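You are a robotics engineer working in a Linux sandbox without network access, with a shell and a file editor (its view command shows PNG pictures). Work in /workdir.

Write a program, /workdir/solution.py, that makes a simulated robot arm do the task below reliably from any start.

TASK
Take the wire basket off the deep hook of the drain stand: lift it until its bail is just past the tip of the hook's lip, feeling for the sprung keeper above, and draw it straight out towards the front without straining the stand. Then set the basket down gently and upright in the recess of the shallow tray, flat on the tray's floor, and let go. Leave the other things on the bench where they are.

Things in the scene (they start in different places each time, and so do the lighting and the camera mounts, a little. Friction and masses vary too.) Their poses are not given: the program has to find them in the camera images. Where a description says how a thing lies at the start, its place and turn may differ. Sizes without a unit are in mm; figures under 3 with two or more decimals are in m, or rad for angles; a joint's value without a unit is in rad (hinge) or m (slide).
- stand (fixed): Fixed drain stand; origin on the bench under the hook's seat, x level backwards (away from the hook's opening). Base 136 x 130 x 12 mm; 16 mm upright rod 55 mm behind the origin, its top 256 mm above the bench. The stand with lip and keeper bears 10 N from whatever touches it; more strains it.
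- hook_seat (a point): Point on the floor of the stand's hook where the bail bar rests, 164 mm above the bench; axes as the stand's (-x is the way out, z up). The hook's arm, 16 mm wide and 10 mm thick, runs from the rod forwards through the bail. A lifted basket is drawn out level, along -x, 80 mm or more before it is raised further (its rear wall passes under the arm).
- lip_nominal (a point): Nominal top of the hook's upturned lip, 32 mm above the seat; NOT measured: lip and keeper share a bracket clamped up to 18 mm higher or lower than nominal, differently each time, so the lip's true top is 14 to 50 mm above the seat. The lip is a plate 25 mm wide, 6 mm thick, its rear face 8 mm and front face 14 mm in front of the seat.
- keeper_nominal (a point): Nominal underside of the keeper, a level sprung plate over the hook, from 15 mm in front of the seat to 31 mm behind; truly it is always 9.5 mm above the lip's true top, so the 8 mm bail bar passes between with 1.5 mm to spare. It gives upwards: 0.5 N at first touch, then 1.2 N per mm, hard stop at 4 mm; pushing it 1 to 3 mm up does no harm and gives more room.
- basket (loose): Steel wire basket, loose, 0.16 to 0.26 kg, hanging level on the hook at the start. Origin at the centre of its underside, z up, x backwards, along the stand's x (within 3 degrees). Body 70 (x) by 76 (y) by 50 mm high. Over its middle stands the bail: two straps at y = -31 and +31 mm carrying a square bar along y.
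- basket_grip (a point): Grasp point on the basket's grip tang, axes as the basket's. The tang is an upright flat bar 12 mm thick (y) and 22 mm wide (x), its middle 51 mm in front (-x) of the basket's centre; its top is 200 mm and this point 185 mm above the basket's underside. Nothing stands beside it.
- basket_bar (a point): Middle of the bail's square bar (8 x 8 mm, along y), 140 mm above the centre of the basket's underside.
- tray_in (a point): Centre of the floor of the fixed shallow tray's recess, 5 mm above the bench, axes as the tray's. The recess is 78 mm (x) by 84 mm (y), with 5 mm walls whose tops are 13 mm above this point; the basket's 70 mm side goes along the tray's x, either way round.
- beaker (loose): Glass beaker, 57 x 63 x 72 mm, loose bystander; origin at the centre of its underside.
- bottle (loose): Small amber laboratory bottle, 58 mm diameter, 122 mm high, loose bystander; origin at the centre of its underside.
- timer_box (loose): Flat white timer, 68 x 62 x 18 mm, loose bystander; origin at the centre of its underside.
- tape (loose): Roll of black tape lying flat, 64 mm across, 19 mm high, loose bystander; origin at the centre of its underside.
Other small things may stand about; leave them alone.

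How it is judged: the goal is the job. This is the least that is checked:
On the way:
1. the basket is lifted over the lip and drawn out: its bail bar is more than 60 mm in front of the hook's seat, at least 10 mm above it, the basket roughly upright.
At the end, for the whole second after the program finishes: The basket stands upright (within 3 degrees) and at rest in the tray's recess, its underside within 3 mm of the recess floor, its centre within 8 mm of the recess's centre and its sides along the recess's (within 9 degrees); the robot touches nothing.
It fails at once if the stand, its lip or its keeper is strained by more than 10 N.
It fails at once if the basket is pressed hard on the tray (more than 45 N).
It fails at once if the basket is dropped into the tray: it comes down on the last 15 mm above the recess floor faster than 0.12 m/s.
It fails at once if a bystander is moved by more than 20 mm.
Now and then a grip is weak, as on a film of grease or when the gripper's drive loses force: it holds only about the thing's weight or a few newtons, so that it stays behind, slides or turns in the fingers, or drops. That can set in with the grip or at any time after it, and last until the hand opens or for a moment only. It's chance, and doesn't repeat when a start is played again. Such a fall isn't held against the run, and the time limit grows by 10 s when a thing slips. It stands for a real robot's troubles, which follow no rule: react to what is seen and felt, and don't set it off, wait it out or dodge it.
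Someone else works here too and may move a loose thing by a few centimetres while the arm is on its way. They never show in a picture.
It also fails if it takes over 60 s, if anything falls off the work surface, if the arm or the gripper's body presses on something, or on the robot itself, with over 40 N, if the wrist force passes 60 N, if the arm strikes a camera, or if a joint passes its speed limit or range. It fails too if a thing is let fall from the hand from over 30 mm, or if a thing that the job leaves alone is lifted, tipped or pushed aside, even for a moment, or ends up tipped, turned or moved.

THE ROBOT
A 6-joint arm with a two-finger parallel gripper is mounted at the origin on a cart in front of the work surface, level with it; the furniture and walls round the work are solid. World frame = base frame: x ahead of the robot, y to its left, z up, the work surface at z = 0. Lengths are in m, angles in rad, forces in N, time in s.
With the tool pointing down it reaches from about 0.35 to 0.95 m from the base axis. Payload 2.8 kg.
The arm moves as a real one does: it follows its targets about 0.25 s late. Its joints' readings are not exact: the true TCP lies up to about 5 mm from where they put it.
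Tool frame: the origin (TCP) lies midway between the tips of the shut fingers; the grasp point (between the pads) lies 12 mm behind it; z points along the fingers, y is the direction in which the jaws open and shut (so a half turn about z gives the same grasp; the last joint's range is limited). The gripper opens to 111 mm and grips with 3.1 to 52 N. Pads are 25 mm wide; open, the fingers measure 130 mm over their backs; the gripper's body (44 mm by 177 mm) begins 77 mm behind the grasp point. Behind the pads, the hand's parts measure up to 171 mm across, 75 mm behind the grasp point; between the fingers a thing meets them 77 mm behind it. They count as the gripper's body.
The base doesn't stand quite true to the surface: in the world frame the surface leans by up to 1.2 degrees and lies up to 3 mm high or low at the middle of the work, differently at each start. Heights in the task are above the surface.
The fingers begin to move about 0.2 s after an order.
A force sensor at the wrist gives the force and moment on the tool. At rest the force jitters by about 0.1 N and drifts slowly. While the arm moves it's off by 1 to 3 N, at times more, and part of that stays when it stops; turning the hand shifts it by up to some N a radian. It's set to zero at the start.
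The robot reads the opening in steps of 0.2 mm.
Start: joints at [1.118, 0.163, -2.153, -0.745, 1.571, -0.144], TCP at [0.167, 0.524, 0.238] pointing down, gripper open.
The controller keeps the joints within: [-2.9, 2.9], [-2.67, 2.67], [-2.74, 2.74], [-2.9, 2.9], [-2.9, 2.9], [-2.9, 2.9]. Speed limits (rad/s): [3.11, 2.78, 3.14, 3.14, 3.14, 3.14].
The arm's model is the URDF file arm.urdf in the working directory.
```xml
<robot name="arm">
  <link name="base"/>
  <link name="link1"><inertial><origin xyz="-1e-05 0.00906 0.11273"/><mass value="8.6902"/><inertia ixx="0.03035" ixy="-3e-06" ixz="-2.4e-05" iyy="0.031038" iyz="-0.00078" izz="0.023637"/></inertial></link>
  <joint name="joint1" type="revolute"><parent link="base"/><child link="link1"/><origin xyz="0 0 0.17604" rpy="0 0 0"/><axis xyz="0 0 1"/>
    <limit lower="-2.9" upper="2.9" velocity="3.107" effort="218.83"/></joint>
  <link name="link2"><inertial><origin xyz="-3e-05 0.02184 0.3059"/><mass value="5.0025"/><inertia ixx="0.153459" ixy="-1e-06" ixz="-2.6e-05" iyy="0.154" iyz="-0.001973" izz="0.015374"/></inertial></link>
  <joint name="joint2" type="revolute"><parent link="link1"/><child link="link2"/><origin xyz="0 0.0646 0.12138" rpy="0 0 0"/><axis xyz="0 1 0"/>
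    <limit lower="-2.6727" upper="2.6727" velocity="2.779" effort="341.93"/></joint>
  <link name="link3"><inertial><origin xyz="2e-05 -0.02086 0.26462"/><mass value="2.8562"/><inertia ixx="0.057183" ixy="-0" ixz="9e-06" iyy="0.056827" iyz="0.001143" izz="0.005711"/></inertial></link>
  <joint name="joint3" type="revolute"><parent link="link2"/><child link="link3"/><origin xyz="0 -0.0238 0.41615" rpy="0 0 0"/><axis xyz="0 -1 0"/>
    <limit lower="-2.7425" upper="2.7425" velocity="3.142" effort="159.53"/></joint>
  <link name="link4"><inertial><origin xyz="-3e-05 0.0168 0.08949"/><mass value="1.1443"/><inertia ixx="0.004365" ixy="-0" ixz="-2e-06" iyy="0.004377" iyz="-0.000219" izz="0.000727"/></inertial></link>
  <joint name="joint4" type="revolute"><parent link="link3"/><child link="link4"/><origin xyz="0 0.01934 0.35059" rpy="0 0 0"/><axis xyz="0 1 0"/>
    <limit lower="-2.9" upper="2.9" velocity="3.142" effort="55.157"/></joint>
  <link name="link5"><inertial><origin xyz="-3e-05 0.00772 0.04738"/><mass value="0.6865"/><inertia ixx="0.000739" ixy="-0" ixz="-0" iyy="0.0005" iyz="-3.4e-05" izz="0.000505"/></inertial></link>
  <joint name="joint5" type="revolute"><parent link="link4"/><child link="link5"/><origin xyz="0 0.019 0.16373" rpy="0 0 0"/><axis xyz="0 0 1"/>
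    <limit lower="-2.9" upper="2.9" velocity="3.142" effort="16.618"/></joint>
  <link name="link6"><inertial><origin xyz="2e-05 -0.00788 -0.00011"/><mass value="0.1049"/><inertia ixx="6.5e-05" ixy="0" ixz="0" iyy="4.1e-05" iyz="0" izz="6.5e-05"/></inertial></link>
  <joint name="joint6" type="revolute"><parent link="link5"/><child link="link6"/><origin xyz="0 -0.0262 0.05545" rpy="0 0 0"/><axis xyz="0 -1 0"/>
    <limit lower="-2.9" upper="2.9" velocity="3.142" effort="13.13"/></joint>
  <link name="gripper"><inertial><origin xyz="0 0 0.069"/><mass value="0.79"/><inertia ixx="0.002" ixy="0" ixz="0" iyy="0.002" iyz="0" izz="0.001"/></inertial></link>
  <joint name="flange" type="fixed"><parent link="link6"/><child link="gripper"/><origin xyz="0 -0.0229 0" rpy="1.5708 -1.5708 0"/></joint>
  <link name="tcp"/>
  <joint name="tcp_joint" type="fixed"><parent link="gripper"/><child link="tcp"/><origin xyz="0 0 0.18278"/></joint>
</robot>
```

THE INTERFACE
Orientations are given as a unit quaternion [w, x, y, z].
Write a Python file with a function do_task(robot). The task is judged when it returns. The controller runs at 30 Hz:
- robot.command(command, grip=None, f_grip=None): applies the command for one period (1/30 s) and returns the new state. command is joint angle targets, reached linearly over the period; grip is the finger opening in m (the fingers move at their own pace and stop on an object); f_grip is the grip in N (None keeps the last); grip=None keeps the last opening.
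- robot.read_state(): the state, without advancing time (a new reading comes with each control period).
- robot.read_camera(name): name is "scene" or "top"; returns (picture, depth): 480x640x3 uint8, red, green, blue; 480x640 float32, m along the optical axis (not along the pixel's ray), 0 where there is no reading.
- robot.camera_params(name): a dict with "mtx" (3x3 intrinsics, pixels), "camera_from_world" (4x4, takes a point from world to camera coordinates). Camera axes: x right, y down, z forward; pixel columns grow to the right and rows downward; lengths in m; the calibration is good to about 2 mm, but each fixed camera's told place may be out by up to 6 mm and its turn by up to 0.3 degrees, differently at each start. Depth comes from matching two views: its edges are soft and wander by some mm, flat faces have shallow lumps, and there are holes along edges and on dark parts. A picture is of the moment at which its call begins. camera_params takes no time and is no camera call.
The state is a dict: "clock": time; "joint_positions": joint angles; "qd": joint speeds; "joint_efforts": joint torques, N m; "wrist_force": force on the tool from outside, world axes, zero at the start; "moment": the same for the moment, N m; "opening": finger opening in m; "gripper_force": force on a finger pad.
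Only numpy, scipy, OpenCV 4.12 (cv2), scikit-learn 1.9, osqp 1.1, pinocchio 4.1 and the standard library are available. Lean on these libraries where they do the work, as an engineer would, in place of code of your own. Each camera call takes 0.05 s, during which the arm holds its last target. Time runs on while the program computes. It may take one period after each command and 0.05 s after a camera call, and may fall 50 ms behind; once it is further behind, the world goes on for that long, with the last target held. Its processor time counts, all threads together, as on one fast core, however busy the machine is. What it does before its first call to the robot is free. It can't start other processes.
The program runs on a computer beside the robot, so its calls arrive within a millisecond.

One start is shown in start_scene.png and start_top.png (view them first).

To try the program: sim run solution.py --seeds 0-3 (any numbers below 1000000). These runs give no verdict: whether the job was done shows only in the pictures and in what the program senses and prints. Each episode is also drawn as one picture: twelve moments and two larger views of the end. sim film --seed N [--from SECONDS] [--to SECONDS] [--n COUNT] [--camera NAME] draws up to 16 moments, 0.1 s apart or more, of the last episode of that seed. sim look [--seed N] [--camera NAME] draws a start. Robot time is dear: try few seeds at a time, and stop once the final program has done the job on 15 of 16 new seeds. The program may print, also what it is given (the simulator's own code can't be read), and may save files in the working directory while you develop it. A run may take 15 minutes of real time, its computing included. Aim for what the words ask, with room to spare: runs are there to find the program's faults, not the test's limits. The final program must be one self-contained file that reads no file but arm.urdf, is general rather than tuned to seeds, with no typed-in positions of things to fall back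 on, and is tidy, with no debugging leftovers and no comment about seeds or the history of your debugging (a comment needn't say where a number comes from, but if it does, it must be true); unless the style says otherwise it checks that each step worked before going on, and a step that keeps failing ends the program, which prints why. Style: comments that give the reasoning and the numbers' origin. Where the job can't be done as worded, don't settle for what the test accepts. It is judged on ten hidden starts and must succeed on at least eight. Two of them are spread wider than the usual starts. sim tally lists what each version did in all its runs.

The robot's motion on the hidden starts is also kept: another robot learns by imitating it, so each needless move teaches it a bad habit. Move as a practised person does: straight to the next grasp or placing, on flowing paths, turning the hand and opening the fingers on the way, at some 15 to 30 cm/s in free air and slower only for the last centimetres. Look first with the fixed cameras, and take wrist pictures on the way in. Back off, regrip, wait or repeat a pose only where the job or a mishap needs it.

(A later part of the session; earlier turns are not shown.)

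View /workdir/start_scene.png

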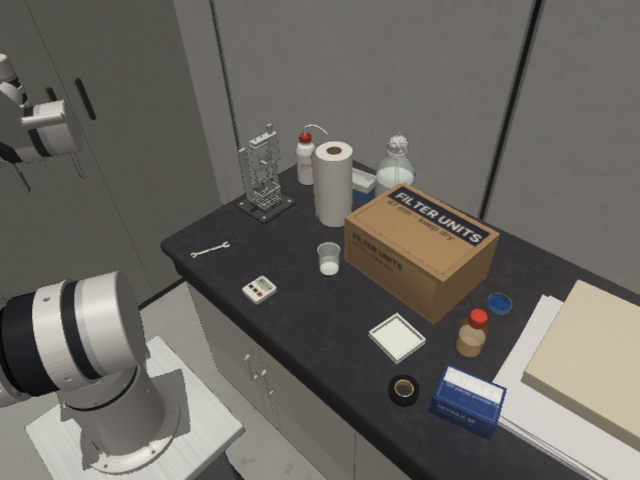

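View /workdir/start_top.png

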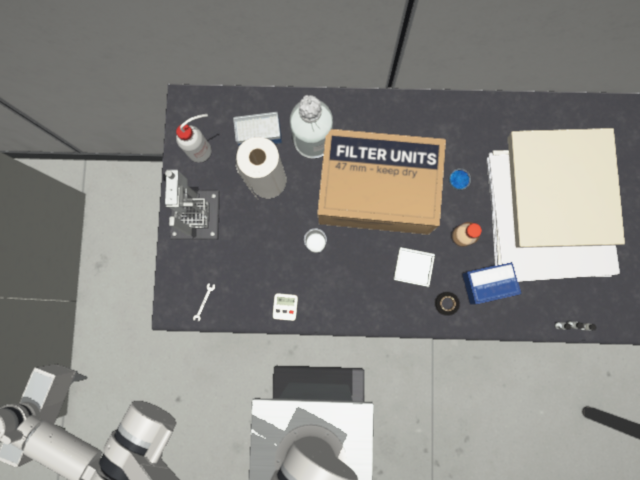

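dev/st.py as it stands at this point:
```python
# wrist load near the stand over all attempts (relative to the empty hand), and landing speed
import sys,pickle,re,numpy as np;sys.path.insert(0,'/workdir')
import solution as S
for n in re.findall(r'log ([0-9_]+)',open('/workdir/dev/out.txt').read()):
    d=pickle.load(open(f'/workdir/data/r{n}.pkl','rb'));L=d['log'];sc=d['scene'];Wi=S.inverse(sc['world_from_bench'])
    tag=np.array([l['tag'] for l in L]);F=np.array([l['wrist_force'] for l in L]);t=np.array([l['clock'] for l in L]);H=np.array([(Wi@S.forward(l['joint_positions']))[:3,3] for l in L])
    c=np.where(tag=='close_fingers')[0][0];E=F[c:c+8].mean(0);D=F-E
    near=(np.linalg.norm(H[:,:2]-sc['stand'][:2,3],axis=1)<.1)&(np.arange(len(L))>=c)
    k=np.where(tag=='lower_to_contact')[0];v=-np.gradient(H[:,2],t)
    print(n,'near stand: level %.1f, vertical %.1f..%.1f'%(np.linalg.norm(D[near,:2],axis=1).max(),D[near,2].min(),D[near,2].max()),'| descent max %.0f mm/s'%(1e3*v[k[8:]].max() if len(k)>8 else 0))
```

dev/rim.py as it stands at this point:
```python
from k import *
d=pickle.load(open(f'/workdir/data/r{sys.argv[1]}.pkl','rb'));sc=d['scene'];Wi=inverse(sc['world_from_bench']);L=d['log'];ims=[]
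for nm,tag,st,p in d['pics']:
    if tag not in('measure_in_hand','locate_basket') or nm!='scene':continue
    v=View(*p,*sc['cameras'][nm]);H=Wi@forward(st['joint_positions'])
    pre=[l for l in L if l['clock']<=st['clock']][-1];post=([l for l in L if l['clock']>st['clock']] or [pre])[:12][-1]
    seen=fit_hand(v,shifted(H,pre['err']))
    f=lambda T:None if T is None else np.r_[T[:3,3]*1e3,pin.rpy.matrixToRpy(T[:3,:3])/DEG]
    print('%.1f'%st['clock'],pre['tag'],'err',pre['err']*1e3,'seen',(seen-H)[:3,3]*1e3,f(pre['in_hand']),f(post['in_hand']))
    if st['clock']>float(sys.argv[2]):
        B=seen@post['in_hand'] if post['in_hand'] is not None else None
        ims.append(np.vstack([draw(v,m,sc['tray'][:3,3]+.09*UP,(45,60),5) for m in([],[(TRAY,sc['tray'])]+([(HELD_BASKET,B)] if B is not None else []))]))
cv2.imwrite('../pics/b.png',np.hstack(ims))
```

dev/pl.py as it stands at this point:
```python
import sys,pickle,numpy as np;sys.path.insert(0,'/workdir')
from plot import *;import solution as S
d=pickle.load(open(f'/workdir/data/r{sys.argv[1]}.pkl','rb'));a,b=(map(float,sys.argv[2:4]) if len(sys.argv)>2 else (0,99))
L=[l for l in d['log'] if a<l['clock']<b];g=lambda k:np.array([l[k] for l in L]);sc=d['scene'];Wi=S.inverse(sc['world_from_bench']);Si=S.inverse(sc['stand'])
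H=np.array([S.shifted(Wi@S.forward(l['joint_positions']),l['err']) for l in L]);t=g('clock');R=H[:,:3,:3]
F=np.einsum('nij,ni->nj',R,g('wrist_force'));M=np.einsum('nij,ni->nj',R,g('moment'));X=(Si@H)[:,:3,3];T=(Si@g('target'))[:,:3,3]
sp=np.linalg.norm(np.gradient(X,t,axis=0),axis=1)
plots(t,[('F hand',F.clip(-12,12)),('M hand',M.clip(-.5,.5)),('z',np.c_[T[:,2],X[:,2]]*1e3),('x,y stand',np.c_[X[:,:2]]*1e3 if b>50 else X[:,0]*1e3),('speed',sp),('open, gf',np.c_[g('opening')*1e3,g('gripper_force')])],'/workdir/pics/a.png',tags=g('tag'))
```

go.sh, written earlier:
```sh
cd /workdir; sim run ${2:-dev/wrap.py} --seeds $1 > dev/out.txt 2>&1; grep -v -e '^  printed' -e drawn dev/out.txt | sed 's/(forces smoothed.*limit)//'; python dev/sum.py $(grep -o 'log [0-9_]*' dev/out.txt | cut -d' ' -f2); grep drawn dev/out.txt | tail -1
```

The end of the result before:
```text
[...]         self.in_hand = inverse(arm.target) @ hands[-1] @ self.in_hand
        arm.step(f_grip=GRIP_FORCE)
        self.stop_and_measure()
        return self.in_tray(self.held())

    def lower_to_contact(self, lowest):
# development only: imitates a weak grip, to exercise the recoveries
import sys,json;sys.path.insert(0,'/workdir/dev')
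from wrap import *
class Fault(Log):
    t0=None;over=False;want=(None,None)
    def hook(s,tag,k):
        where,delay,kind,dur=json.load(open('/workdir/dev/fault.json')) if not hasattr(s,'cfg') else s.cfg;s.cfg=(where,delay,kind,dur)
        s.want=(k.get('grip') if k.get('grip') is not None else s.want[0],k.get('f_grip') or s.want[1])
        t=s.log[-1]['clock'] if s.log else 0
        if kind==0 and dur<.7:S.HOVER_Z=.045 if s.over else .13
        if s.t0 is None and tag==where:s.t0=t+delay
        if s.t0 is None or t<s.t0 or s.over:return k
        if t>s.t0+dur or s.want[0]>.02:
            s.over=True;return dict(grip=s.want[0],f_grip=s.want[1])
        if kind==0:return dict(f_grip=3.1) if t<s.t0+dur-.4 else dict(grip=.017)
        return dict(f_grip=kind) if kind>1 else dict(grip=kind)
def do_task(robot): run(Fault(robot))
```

```bash
cd /workdir && echo '["deliver",0.4,3.1,0.5]' > dev/fault.json; bash dev/go.sh 402,403,300 dev/fault.py; python dev/st.py
```

```text
seed 402: ran (20.36 s, 0.36 s of it while the program computed)
  peaks : {'wrist_N': 22.25, 'joint_speed': 0.25}
    9.1 s: the basket has slipped or touched something; going on more slowly
    The basket stands in the tray.
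    final (mm) [2.3 0.2 4.6] tilt 0.3 yaw -1.2 | stand [0.6  0.34] -0 keeper 202 tray [ 0.41 -0.14] -20
    log 16344_913
seed 403: ran (19.42 s, 0.42 s of it while the program computed)
  peaks : {'wrist_N': 21.74, 'joint_speed': 0.19}
    9.2 s: the basket has slipped or touched something; going on more slowly
    The basket stands in the tray.
    final (mm) [-2.7 -0.4  4.8] tilt 0.3 yaw -1.3 | stand [0.6  0.31] 19 keeper 186 tray [ 0.41 -0.1 ] -8
    log 16343_914
seed 300: ran (29.41 s, 0.36 s of it while the program computed)
  peaks : {'wrist_N': 24.91, 'joint_speed': 0.26}
    5.8 s: the basket has slipped in the fingers
    16.7 s: the basket has slipped or touched something; going on more slowly
    The basket stands in the tray.
    final (mm) [ 1.5 -0.6  6.7] tilt 0.4 yaw 0.1 | stand [0.53 0.11] -3 keeper 207 tray [ 0.45 -0.18] 13
    log 16355_917
3 run
16344_913 close: up push 0.4 side 1.9 | keeper+draw: down 2.7 side 1.2 | land 25.3 T 19.0 pics 12
16343_914 close: up push 2.3 side 4.7 | keeper+draw: down 2.7 side 0.8 | land 24.4 T 18.0 pics 12
16355_917 close: up push 0.3 side 3.1 | keeper+draw: down 0.2 side 0.1 | land 28.2 T 28.1 pics 19
seed 403 drawn, picture: /workdir/pics/film_94_403.png
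16344_913 near stand: level 1.9, vertical -5.3..0.5 | descent max 18 mm/s
16343_914 near stand: level 4.9, vertical -4.9..2.3 | descent max 18 mm/s
16355_917 near stand: level 3.0, vertical -5.4..1.3 | descent max 22 mm/s
```

```bash
cd /workdir/dev; python rim.py 16343_914 9; python rim.py 16344_913 99 2>/dev/null;python rim.py 16355_917 99 2>/dev/null; python rim.py 16343_914 9 >/dev/null; python pl.py 16355_917 16 30; cp ../pics/a.png ../pics/c.png; python pl.py 16343_914 3.3 20
```

View /workdir/pics/a.png

View /workdir/pics/b.png

```text
6.4 unhook err [-1.33 -0.57  3.35] seen [-0.64 -0.56  3.1 ] [  51.84   -0.   -167.85    0.      0.      0.  ] [  51.84   -0.   -167.85    0.      0.      0.  ]
9.2 stop_and_measure err [-1.33 -0.57  3.35] seen [ 1.41 -1.77  3.58] [  51.84   -0.   -167.85    0.      0.      0.  ] [ -25.23    0.89 -176.3     0.09   23.49   -0.01]
11.8 set_in_tray err [-1.33 -0.57  3.35] seen [ 1.14 -0.67  5.33] [ -25.23    0.89 -176.3     0.09   23.49   -0.01] [ -24.39   -0.67 -182.61    0.37   23.14    0.34]
16.8 stop_and_measure err [ 1.14 -0.67  5.33] seen [ 0.62 -2.01  5.89] [  54.83   -1.48 -174.38    0.      0.      0.27] None
18.0 release err [ 1.14 -0.67  5.33] seen [ 0.64 -1.61  5.76] None None
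6.3 unhook err [ 0.75 -3.78 -1.43] seen [ 0.88 -3.75 -0.39] [  64.09    0.   -164.1     0.     -4.      0.  ] [  64.09    0.   -164.1     0.     -4.      0.  ]
9.1 stop_and_measure err [ 0.75 -3.78 -1.43] seen [ 0.84 -4.03 -2.03] [  64.09    0.   -164.1     0.     -4.      0.  ] [ -18.31    0.32 -184.9     0.1    20.86    0.28]
12.4 set_in_tray err [ 0.75 -3.78 -1.43] seen [ 1.14 -5.31 -0.23] [ -18.31    0.32 -184.9     0.1    20.86    0.28] [ -10.71   -0.02 -179.58   -0.05   19.51    0.13]
17.8 stop_and_measure err [ 1.14 -5.31 -0.23] seen [ 1.01 -5.94 -1.59] [  67.27    0.3  -165.79   -0.01   -4.      0.14] None
19.0 release err [ 1.14 -5.31 -0.23] seen [-0.13 -5.78 -0.53] None None
6.2 stop_and_measure err [-1.77 -3.85 -0.1 ] seen [-2.14 -3.59  0.77] [  51.18    0.   -168.78    0.      0.      0.  ] [  44.31    0.22 -175.65   -0.06    2.29    0.02]
9.5 release err [-1.77 -3.85 -0.1 ] seen [-1.91 -4.54 -0.06] None None
13.7 unhook err [-1.49 -3.33 -0.21] seen [-2.27 -4.03 -0.2 ] [  51.67    0.   -168.39    0.      0.      0.  ] [  51.67    0.   -168.39    0.      0.      0.  ]
16.7 stop_and_measure err [-1.49 -3.33 -0.21] seen [-1.14 -2.85 -1.39] [  51.67    0.   -168.39    0.      0.      0.  ] [ -23.15   -0.39 -178.57   -0.09   22.96   -0.14]
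18.9 set_in_tray err [-1.49 -3.33 -0.21] seen [-2.12 -2.69  0.43] [ -23.15   -0.39 -178.57   -0.09   22.96   -0.14] [ -22.73   -1.28 -179.62   -0.08   22.33   -0.31]
24.1 stop_and_measure err [-2.12 -2.69  0.43] seen [-1.64 -3.89  1.21] [  52.55   -1.41 -171.73    0.     -0.     -0.3 ] [  38.45   -0.61 -172.17   -0.02    4.91   -0.14]
25.1 set_in_tray err [-2.12 -2.69  0.43] seen [-2.07 -3.27  0.02] [  38.45   -0.61 -172.17   -0.02    4.91   -0.14] [  45.15   -2.1  -166.95    0.16    0.54   -0.31]
28.1 release err [-2.07 -3.27  0.02] seen [-1.78 -4.04  0.63] None None
```

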